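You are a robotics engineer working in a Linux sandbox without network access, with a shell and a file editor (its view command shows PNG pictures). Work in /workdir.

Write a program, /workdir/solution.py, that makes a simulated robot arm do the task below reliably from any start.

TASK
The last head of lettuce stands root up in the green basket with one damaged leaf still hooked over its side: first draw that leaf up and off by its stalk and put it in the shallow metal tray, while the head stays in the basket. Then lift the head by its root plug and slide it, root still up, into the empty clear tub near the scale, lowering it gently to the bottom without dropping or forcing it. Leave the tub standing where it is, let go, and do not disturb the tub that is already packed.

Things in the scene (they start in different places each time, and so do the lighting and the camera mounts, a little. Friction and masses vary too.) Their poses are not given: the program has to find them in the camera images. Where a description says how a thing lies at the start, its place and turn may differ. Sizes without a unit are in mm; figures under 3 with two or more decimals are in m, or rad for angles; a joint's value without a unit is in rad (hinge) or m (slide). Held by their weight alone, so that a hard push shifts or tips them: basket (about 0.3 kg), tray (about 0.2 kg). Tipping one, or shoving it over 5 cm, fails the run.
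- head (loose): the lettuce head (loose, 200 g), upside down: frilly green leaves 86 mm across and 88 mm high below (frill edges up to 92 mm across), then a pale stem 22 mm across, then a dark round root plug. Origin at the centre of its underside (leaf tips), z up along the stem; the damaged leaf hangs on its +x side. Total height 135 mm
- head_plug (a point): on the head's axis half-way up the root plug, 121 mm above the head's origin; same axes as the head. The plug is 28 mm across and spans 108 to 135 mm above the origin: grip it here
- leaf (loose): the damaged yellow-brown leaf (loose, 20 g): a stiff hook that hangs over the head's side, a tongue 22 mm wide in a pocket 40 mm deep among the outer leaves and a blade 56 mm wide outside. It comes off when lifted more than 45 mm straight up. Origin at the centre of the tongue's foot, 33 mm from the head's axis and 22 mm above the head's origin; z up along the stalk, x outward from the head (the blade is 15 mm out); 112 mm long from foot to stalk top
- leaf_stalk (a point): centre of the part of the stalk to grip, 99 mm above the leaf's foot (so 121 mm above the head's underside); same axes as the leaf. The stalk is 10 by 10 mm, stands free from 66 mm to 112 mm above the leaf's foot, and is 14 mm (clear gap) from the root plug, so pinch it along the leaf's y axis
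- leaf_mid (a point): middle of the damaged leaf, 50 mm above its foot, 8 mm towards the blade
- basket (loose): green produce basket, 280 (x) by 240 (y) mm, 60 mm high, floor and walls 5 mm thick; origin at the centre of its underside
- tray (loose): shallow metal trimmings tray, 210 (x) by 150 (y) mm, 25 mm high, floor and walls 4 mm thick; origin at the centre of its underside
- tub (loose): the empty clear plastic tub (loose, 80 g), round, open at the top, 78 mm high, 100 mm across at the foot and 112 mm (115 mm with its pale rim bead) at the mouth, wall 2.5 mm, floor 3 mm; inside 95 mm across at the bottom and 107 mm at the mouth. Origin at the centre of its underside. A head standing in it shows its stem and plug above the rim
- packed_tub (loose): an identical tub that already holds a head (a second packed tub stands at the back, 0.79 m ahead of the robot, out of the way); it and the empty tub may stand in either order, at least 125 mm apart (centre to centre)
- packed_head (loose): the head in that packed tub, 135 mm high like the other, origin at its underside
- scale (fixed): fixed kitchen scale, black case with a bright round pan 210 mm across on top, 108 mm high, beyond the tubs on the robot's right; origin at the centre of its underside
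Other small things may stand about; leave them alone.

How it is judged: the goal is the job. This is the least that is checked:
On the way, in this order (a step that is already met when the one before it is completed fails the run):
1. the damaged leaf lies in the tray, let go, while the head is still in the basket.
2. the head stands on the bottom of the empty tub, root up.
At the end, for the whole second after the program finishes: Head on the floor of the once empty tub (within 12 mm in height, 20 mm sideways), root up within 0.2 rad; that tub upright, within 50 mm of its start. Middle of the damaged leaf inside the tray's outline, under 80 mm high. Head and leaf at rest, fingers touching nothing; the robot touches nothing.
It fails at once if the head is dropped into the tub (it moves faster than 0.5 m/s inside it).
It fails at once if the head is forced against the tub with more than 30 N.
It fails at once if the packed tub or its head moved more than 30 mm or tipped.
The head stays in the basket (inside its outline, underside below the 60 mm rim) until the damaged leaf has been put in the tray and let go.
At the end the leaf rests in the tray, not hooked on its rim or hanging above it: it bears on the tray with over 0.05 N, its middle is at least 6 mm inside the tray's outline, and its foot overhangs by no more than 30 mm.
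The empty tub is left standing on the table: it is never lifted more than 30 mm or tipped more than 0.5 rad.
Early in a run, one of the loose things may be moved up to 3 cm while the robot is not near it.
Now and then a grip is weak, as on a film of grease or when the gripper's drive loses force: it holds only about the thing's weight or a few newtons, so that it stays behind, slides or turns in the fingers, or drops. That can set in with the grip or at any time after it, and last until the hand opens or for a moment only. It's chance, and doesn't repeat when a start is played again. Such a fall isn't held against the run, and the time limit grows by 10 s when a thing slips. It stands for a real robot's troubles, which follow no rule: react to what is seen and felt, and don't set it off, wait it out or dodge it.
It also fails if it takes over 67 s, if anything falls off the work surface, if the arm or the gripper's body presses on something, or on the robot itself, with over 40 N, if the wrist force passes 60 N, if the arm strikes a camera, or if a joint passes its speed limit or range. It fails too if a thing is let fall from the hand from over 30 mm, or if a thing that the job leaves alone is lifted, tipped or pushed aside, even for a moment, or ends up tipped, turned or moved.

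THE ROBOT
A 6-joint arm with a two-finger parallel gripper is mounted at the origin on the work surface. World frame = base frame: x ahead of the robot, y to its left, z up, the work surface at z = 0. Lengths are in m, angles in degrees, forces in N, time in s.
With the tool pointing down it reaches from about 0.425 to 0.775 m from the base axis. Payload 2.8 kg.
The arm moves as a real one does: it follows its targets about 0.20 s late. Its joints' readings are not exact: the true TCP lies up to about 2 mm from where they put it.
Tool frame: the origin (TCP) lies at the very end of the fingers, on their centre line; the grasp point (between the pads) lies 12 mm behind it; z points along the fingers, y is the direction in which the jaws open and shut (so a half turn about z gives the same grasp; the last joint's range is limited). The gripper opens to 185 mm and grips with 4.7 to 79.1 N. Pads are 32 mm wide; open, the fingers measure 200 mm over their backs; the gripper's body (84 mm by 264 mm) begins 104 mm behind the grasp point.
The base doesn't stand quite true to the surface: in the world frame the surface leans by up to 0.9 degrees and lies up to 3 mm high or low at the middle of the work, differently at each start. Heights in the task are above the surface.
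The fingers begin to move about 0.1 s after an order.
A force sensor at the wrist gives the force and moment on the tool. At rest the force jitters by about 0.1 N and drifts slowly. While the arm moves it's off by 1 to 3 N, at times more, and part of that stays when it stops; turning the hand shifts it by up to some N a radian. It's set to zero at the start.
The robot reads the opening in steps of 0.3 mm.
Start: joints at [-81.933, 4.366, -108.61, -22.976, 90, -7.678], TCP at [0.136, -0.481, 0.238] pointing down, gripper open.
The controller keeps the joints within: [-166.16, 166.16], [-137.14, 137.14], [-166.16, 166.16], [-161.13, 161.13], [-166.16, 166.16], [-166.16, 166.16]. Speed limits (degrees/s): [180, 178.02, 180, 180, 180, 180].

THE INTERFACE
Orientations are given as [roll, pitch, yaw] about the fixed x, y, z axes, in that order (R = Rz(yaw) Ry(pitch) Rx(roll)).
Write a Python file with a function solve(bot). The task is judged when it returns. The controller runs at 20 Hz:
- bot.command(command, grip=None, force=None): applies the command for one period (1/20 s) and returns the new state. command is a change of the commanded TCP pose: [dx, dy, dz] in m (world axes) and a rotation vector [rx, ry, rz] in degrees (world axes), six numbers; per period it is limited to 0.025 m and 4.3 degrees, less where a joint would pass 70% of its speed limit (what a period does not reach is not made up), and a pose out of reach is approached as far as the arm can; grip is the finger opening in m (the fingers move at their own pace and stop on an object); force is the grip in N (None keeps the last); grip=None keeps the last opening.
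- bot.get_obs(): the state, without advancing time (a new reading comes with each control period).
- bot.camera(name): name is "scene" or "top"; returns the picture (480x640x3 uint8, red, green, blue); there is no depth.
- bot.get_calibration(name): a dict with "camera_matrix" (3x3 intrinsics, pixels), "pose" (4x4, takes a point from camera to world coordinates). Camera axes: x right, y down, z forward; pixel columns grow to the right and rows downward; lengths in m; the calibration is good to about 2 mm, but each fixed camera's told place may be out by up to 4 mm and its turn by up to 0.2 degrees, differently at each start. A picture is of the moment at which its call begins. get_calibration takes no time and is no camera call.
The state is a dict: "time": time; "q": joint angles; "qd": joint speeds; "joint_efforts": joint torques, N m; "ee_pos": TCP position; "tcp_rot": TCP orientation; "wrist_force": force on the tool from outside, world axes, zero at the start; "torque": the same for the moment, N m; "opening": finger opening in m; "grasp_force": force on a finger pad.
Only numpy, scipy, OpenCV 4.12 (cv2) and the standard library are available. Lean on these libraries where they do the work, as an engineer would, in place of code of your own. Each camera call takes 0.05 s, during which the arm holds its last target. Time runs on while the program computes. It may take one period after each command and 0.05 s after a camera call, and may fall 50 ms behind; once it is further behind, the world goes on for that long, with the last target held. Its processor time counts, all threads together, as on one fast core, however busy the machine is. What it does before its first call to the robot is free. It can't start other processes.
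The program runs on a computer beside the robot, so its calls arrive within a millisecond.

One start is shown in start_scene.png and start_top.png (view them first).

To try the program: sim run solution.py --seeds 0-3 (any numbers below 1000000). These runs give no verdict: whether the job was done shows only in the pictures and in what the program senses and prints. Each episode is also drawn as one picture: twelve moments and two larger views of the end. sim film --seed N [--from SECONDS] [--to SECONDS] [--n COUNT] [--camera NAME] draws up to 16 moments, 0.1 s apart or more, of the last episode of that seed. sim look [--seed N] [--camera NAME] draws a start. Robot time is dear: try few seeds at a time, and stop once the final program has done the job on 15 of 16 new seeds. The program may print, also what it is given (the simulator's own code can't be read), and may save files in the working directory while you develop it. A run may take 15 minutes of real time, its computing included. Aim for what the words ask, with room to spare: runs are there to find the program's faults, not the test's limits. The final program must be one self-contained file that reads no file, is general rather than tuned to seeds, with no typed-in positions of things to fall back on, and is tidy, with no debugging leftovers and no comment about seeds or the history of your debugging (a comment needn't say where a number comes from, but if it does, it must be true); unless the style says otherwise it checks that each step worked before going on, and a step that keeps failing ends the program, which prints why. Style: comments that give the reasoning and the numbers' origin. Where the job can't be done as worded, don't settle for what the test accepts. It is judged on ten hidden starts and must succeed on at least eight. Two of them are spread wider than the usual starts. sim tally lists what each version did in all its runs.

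View /workdir/start_scene.png

View /workdir/start_top.png

```bash
cd /workdir; ls -la; sim --help; nproc; python3 -V
```

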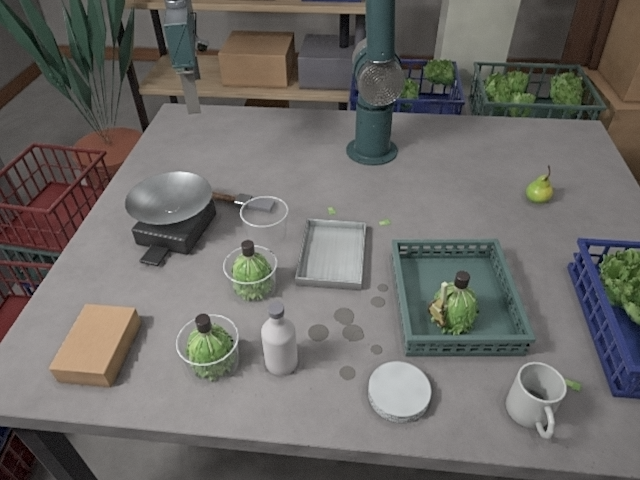

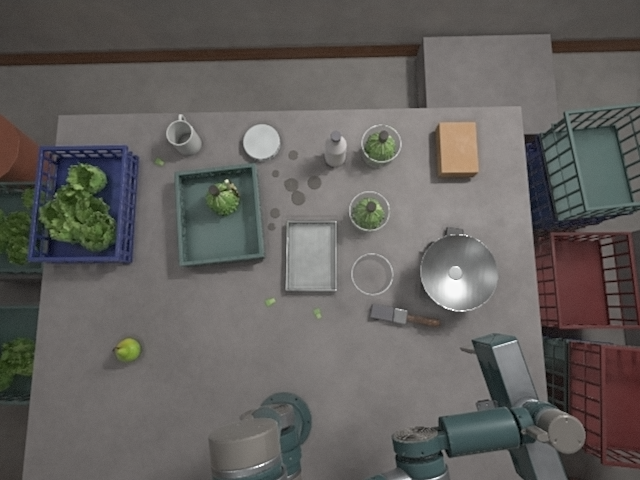

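```text
total 812
drwxr-xr-x  3 agent agent   4096 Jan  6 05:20 .
drwxr-xr-x 23 root  root    4096 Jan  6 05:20 ..
drwxr-xr-x  2 agent agent   4096 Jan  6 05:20 pics
-rw-r--r--  1 agent agent 417984 Jan  1  1970 start_scene.png
-rw-r--r--  1 agent agent 393771 Jan  1  1970 start_top.png
usage: sim [-h] {run,look,film,tally} ...

positional arguments:
  {run,look,film,tally}

options:
  -h, --help            show this help message and exit
4
Python 3.13.15
```

```bash
cd /workdir; sim run --help; sim look --help; sim film --help; sim tally; mkdir -p data
cat > grab.py <<'E'
import numpy as np, cv2, pickle, time, os
def solve(bot):
    d={}
    for n in ("scene","top"):
        d[n]=[bot.camera(n) for _ in range(3)]; d[n+"_cal"]=bot.get_calibration(n)
    d["obs"]=bot.get_obs()
    k=len(os.listdir("/workdir/data"))
    pickle.dump(d,open(f"/workdir/data/g{k}.pkl","wb"))
    np.set_printoptions(precision=4,suppress=True)
    print(k,d["scene_cal"],d["top_cal"],d["obs"])
E
sim run grab.py --seeds 0; ls data pics
```

```text
usage: sim run [-h] [--seeds SEEDS] [--film] program

positional arguments:
  program

options:
  -h, --help     show this help message and exit
  --seeds SEEDS
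  --film
usage: sim look [-h] [--seed SEED] [--camera CAMERA]

options:
  -h, --help       show this help message and exit
  --seed SEED
  --camera CAMERA
usage: sim film [-h] [--seed SEED] [--from START] [--to STOP] [--n N]
                [--camera CAMERA]

options:
  -h, --help       show this help message and exit
  --seed SEED
  --from START
  --to STOP
  --n N
  --camera CAMERA
no runs yet
seed 0: ran (1.6 s)
  peaks (forces smoothed over 0.04 s; joint_speed as a share of its limit): {'wrist_N': 0.14, 'joint_speed': 0.0}
  printed:
    0 {'camera_matrix': array([[508.4795,   0.    , 315.8324],
           [  0.    , 508.4795, 241.995 ],
           [  0.    ,   0.    ,   1.    ]]), 'pose': array([[-0.1158,  0.6745, -0.7291,  1.3506],
           [ 0.9932,  0.0888, -0.0757, -0.0236],
           [ 0.0137, -0.7329, -0.6802,  0.871 ],
           [ 0.    ,  0.    ,  0.    ,  1.    ]])} {'camera_matrix': array([[409.6671,   0.    , 314.9737],
           [  0.    , 409.6671, 240.8989],
           [  0.    ,   0.    ,   1.    ]]), 'pose': array([[-0.0059, -0.9808,  0.195 ,  0.305 ],
           [-1.    ,  0.007 ,  0.0052, -0.1321],
           [-0.0065, -0.1949, -0.9808,  1.2311],
           [ 0.    ,  0.    ,  0.    ,  1.    ]])} {'time': 0.3, 'q': array([ -81.931 ,    4.3985, -108.6575,  -22.9455,   89.999 ,   -7.6776]), 'qd': array([-0.0096,  0.1934, -0.0504, -0.0744, -0.0426,  0.0247]), 'joint_efforts': array([ -0.0686, -20.3519,  25.5874,  -5.3482,   0.044 ,  -0.0064]), 'ee_pos': array([ 0.1356, -0.4808,  0.2377]), 'tcp_rot': array([-179.9862,    0.1096,  -74.2533]), 'wrist_force': array([-0.059 ,  0.0069, -0.0396]), 'torque': array([ 0.0064,  0.0086, -0.0093]), 'grasp_force': 0.0, 'opening': 0.184704}
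1 run
data:
g0.pkl

pics:
```

```bash
cd /workdir; sim run grab.py --seeds 1 | head -3;  for s in 2 3 4 5 6 7 8 9 10 11; do sim run grab.py --seeds $s | head -1; done; ls data pics; sim look --seed 1; sim tally
```

```text
seed 1: ran (1.6 s)
  peaks (forces smoothed over 0.04 s; joint_speed as a share of its limit): {'wrist_N': 0.02, 'joint_speed': 0.0}
  printed:
seed 2: ran (1.6 s)
seed 3: ran (1.6 s)
seed 4: ran (1.6 s)
seed 5: ran (1.6 s)
seed 6: ran (1.6 s)
seed 7: ran (1.6 s)
seed 8: ran (1.6 s)
seed 9: ran (1.6 s)
seed 10: ran (1.6 s)
seed 11: ran (1.6 s)
data:
g0.pkl
g1.pkl
g10.pkl
g11.pkl
g2.pkl
g3.pkl
g4.pkl
g5.pkl
g6.pkl
g7.pkl
g8.pkl
g9.pkl

pics:
picture: /workdir/pics/look_1.png
version 1, grab.py: 12 runs, on seeds 0-11; peak wrist force 0 N, highest fall 0 mm, largest shift of a thing to be left alone 1 mm
The program as it stands hasn't run.
```

```bash
cd /workdir; cat > mont.py <<'E'
import pickle,cv2,numpy as np
for n in("top","scene"):
    ims=[pickle.load(open(f"data/g{k}.pkl","rb"))[n][0][:,:,::-1] for k in range(12)]
    for h in range(2):
        cv2.imwrite(f"pics/m_{n}{h}.png",np.vstack([np.hstack(ims[h*6+i*3:h*6+i*3+3]) for i in range(2)]))
d=pickle.load(open("data/g0.pkl","rb"))
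print(np.std(d['top'][0].astype(float)-d['top'][1])/1.414)
for k in range(12):
    d=pickle.load(open(f"data/g{k}.pkl","rb"))
    print(k,d['top_cal']['pose'][:3,3].round(3),d['scene_cal']['pose'][:3,3].round(3),d['top_cal']['camera_matrix'][0],d['scene_cal']['camera_matrix'][0],d['obs']['ee_pos'])
E
python3 mont.py
```

View /workdir/pics/m_top0.png

View /workdir/pics/m_scene0.png

View /workdir/pics/m_top1.png

View /workdir/pics/m_scene1.png

View /workdir/pics/look_1.png

```text
1.6238871537461486
0 [ 0.305 -0.132  1.231] [ 1.351 -0.024  0.871] [409.66708582   0.         314.97368721] [508.47947697   0.         315.83237306] [ 0.13563998 -0.48075616  0.23771162]
1 [ 0.305 -0.111  1.254] [ 1.363 -0.038  0.821] [409.66708582   0.         314.97368721] [508.47947697   0.         315.83237306] [ 0.13561507 -0.48076744  0.23770832]
2 [ 0.296 -0.107  1.253] [ 1.368 -0.021  0.858] [409.66708582   0.         314.97368721] [508.47947697   0.         315.83237306] [ 0.1356007  -0.48076874  0.23772212]
3 [ 0.294 -0.116  1.25 ] [ 1.356 -0.031  0.867] [409.66708582   0.         314.97368721] [508.47947697   0.         315.83237306] [ 0.13563627 -0.48074699  0.23770858]
4 [ 0.301 -0.121  1.26 ] [1.374 0.    0.85 ] [409.66708582   0.         314.97368721] [508.47947697   0.         315.83237306] [ 0.13561636 -0.48076048  0.23771653]
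5 [ 0.299 -0.116  1.242] [ 1.356 -0.041  0.854] [409.66708582   0.         314.97368721] [508.47947697   0.         315.83237306] [ 0.13563354 -0.4807406   0.23770338]
6 [ 0.34  -0.129  1.248] [ 1.361 -0.026  0.854] [409.66708582   0.         314.97368721] [508.47947697   0.         315.83237306] [ 0.13563904 -0.48075344  0.23771451]
7 [ 0.278 -0.135  1.234] [ 1.339 -0.045  0.838] [409.66708582   0.         314.97368721] [508.47947697   0.         315.83237306] [ 0.13563585 -0.48074396  0.23769377]
8 [ 0.327 -0.1    1.246] [ 1.387 -0.017  0.825] [409.66708582   0.         314.97368721] [508.47947697   0.         315.83237306] [ 0.13561329 -0.48076805  0.23772759]
9 [ 0.31  -0.106  1.256] [ 1.368 -0.006  0.832] [409.66708582   0.         314.97368721] [508.47947697   0.         315.83237306] [ 0.13562326 -0.48076198  0.23771616]
10 [ 0.338 -0.127  1.264] [ 1.362 -0.018  0.846] [409.66708582   0.         314.97368721] [508.47947697   0.         315.83237306] [ 0.13561616 -0.48075238  0.23768946]
11 [ 0.289 -0.113  1.257] [1.34  0.004 0.856] [409.66708582   0.         314.97368721] [508.47947697   0.         315.83237306] [ 0.13564059 -0.48074758  0.23771061]
```

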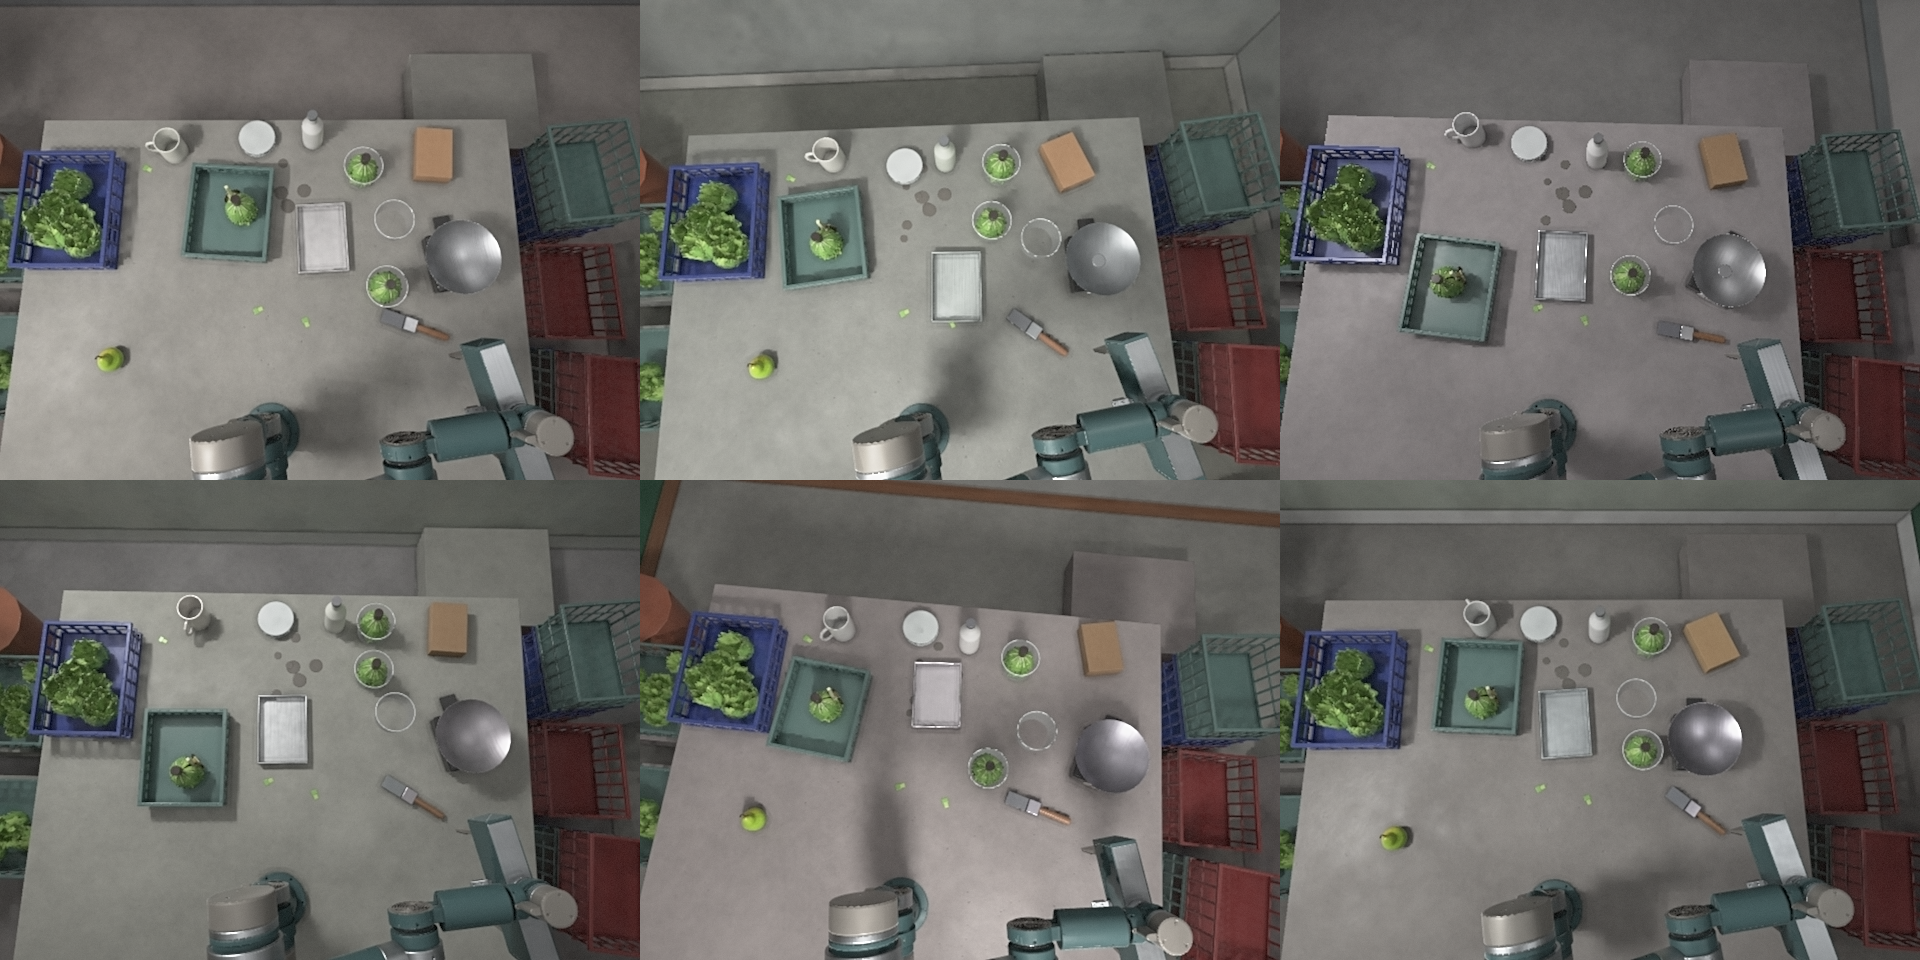

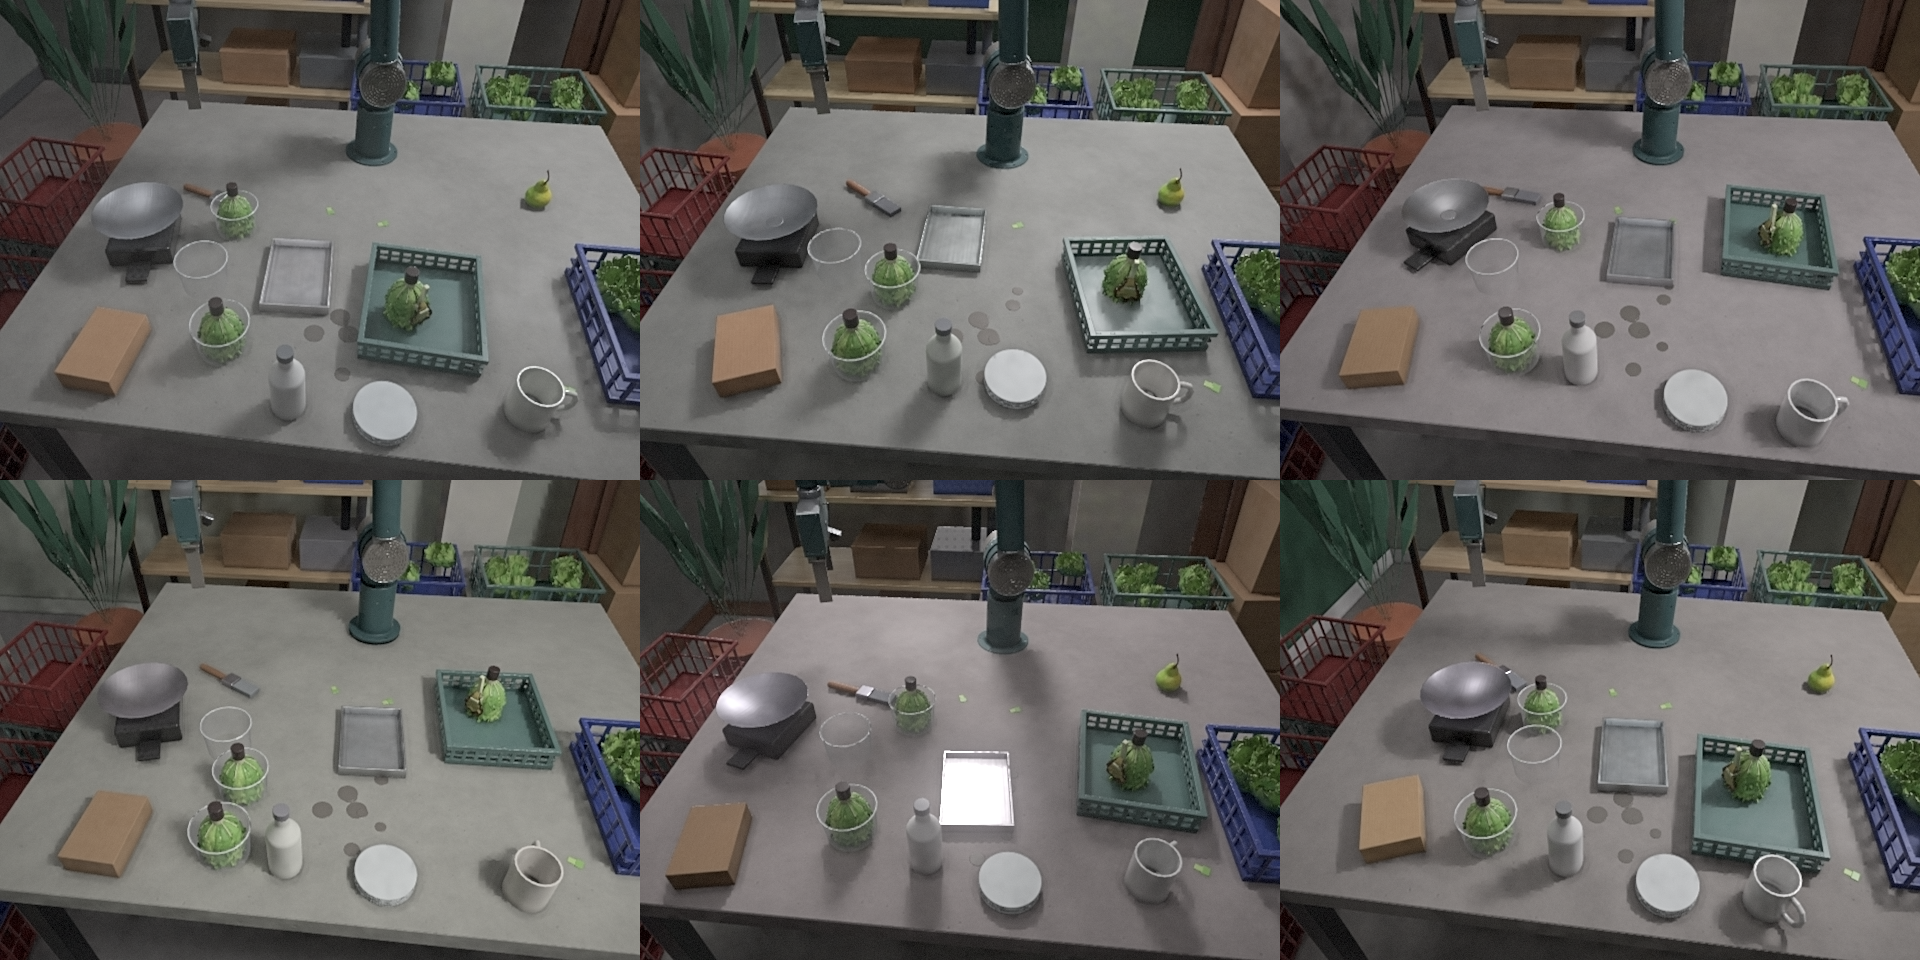

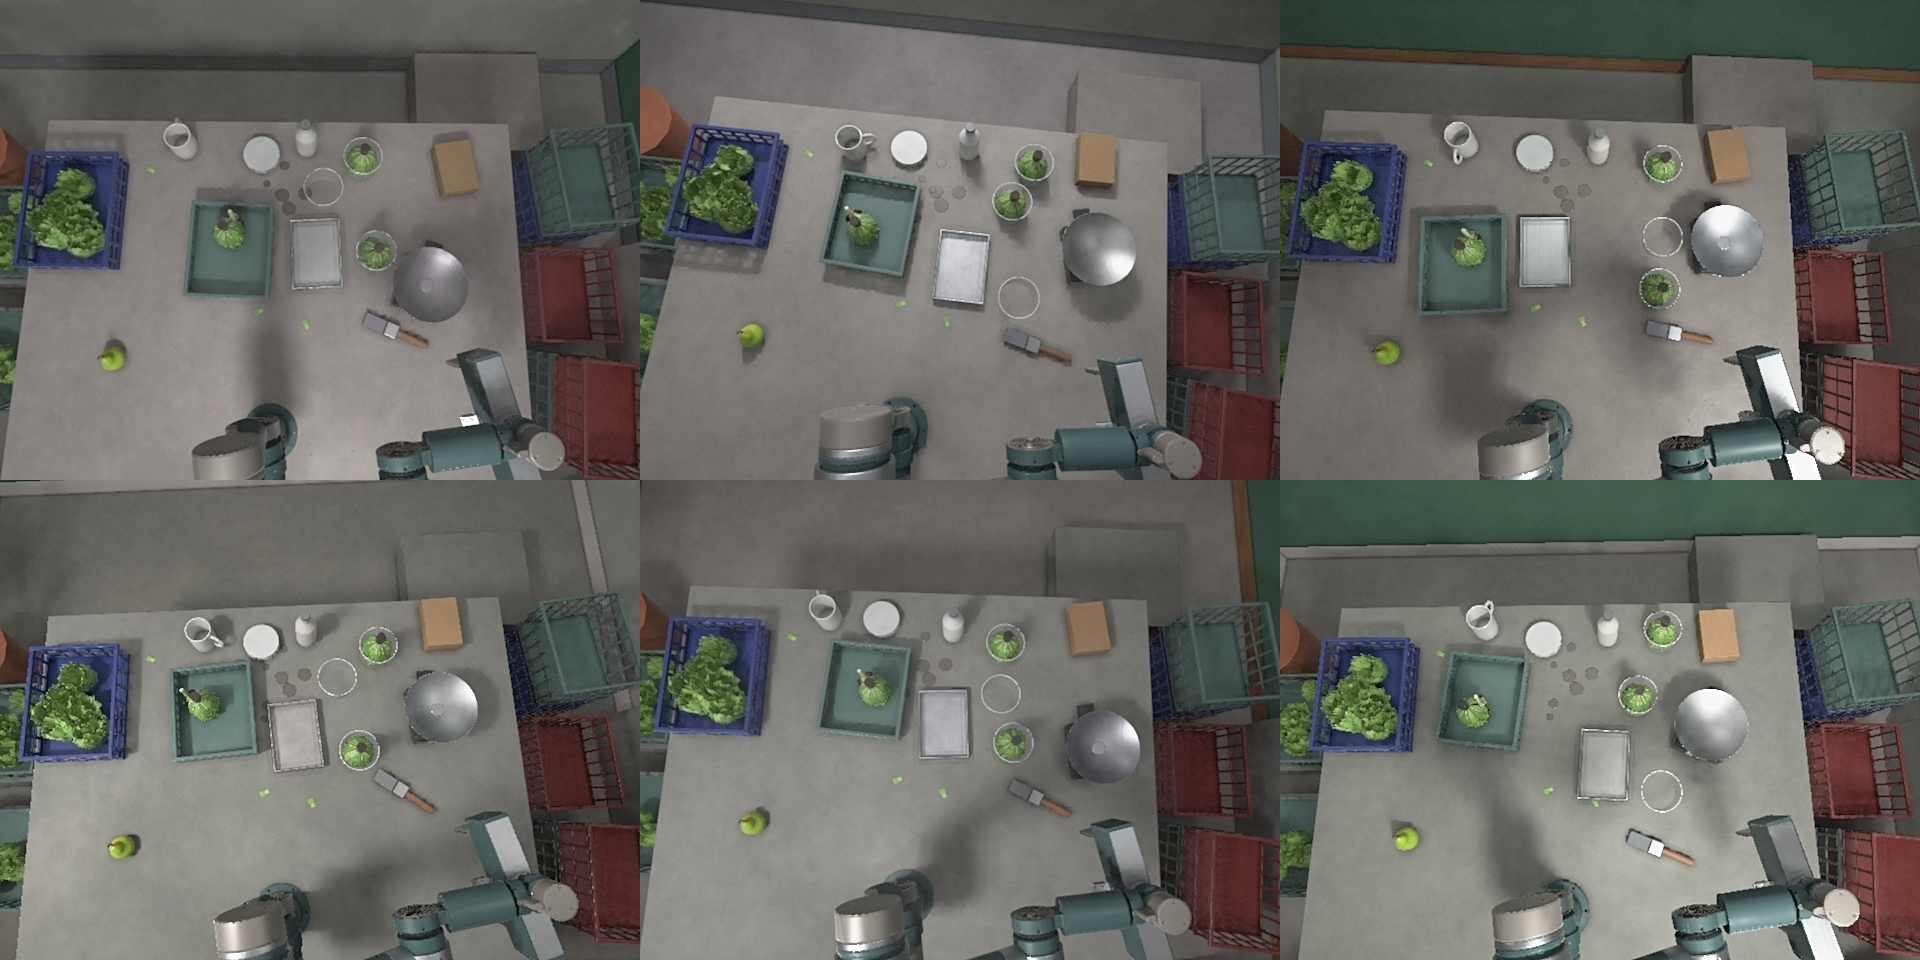

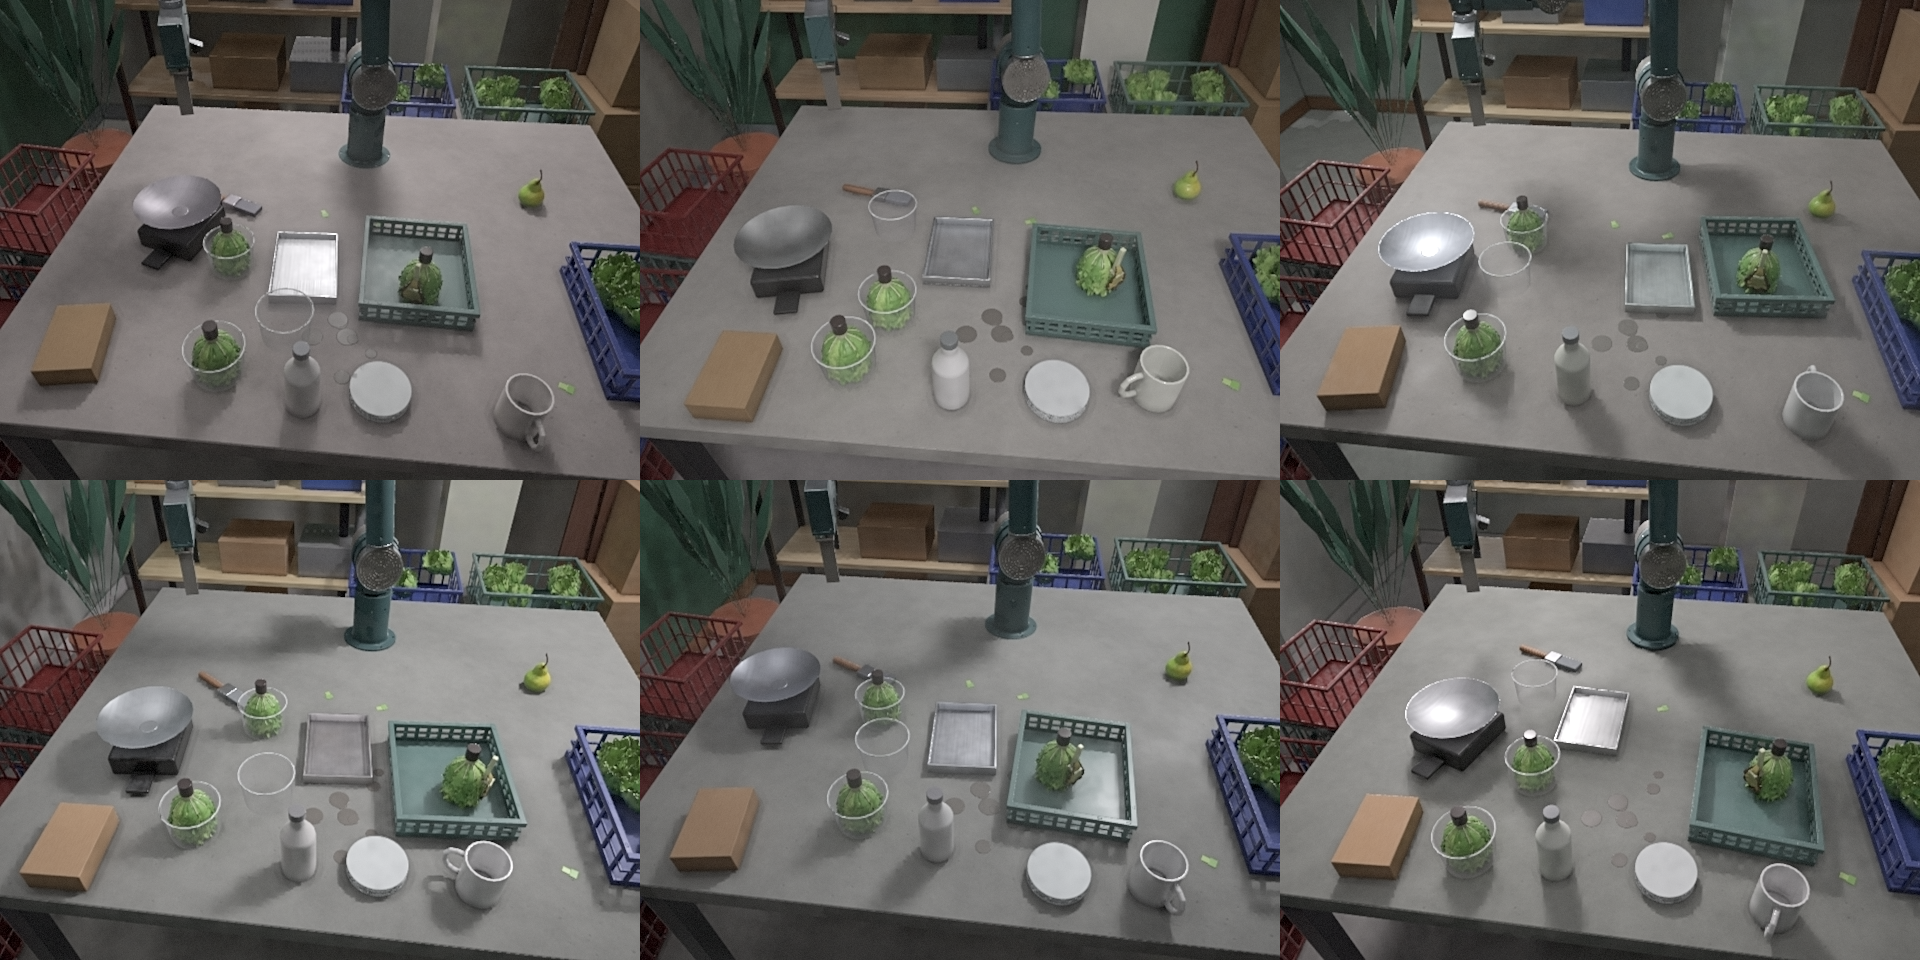

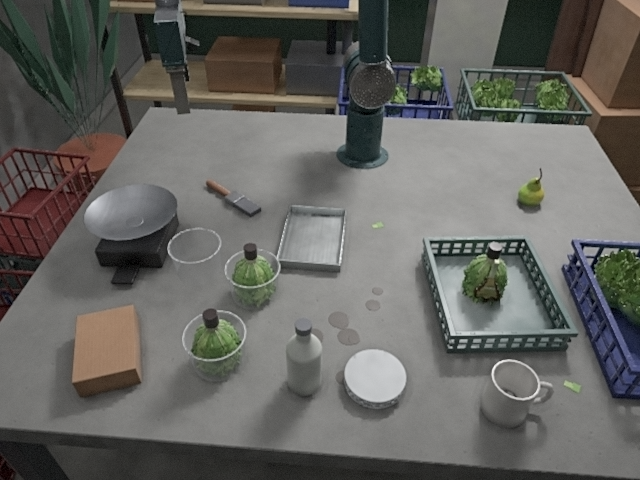

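```bash
cd /workdir; cat > zoom.py <<'E'
import pickle,cv2,numpy as np
T=[(240,205),(186,240),(168,281),(187,291),(184,224),(201,222),(229,230),(221,226),(187,248),(202,224),(234,208),(192,230)]
S=[(408,298),(486,274),(502,228),(487,216),(491,282),(468,291),(420,278),(460,266),(480,266),(468,297),(420,280),(488,292)]
for n,P,r in(("top",T,30),("scene",S,40)):
    t=[]
    for k in range(12):
        im=np.mean(pickle.load(open(f"data/g{k}.pkl","rb"))[n],0).astype(np.uint8)[:,:,::-1]
        u,v=P[k]; t.append(cv2.resize(im[v-r:v+r,u-r:u+r],(480,480),interpolation=cv2.INTER_NEAREST))
    cv2.imwrite(f"pics/z_{n}.png",np.vstack([np.hstack(t[i*4:i*4+4]) for i in range(3)]))
E
python3 zoom.py
```

View /workdir/pics/z_top.png

View /workdir/pics/z_scene.png

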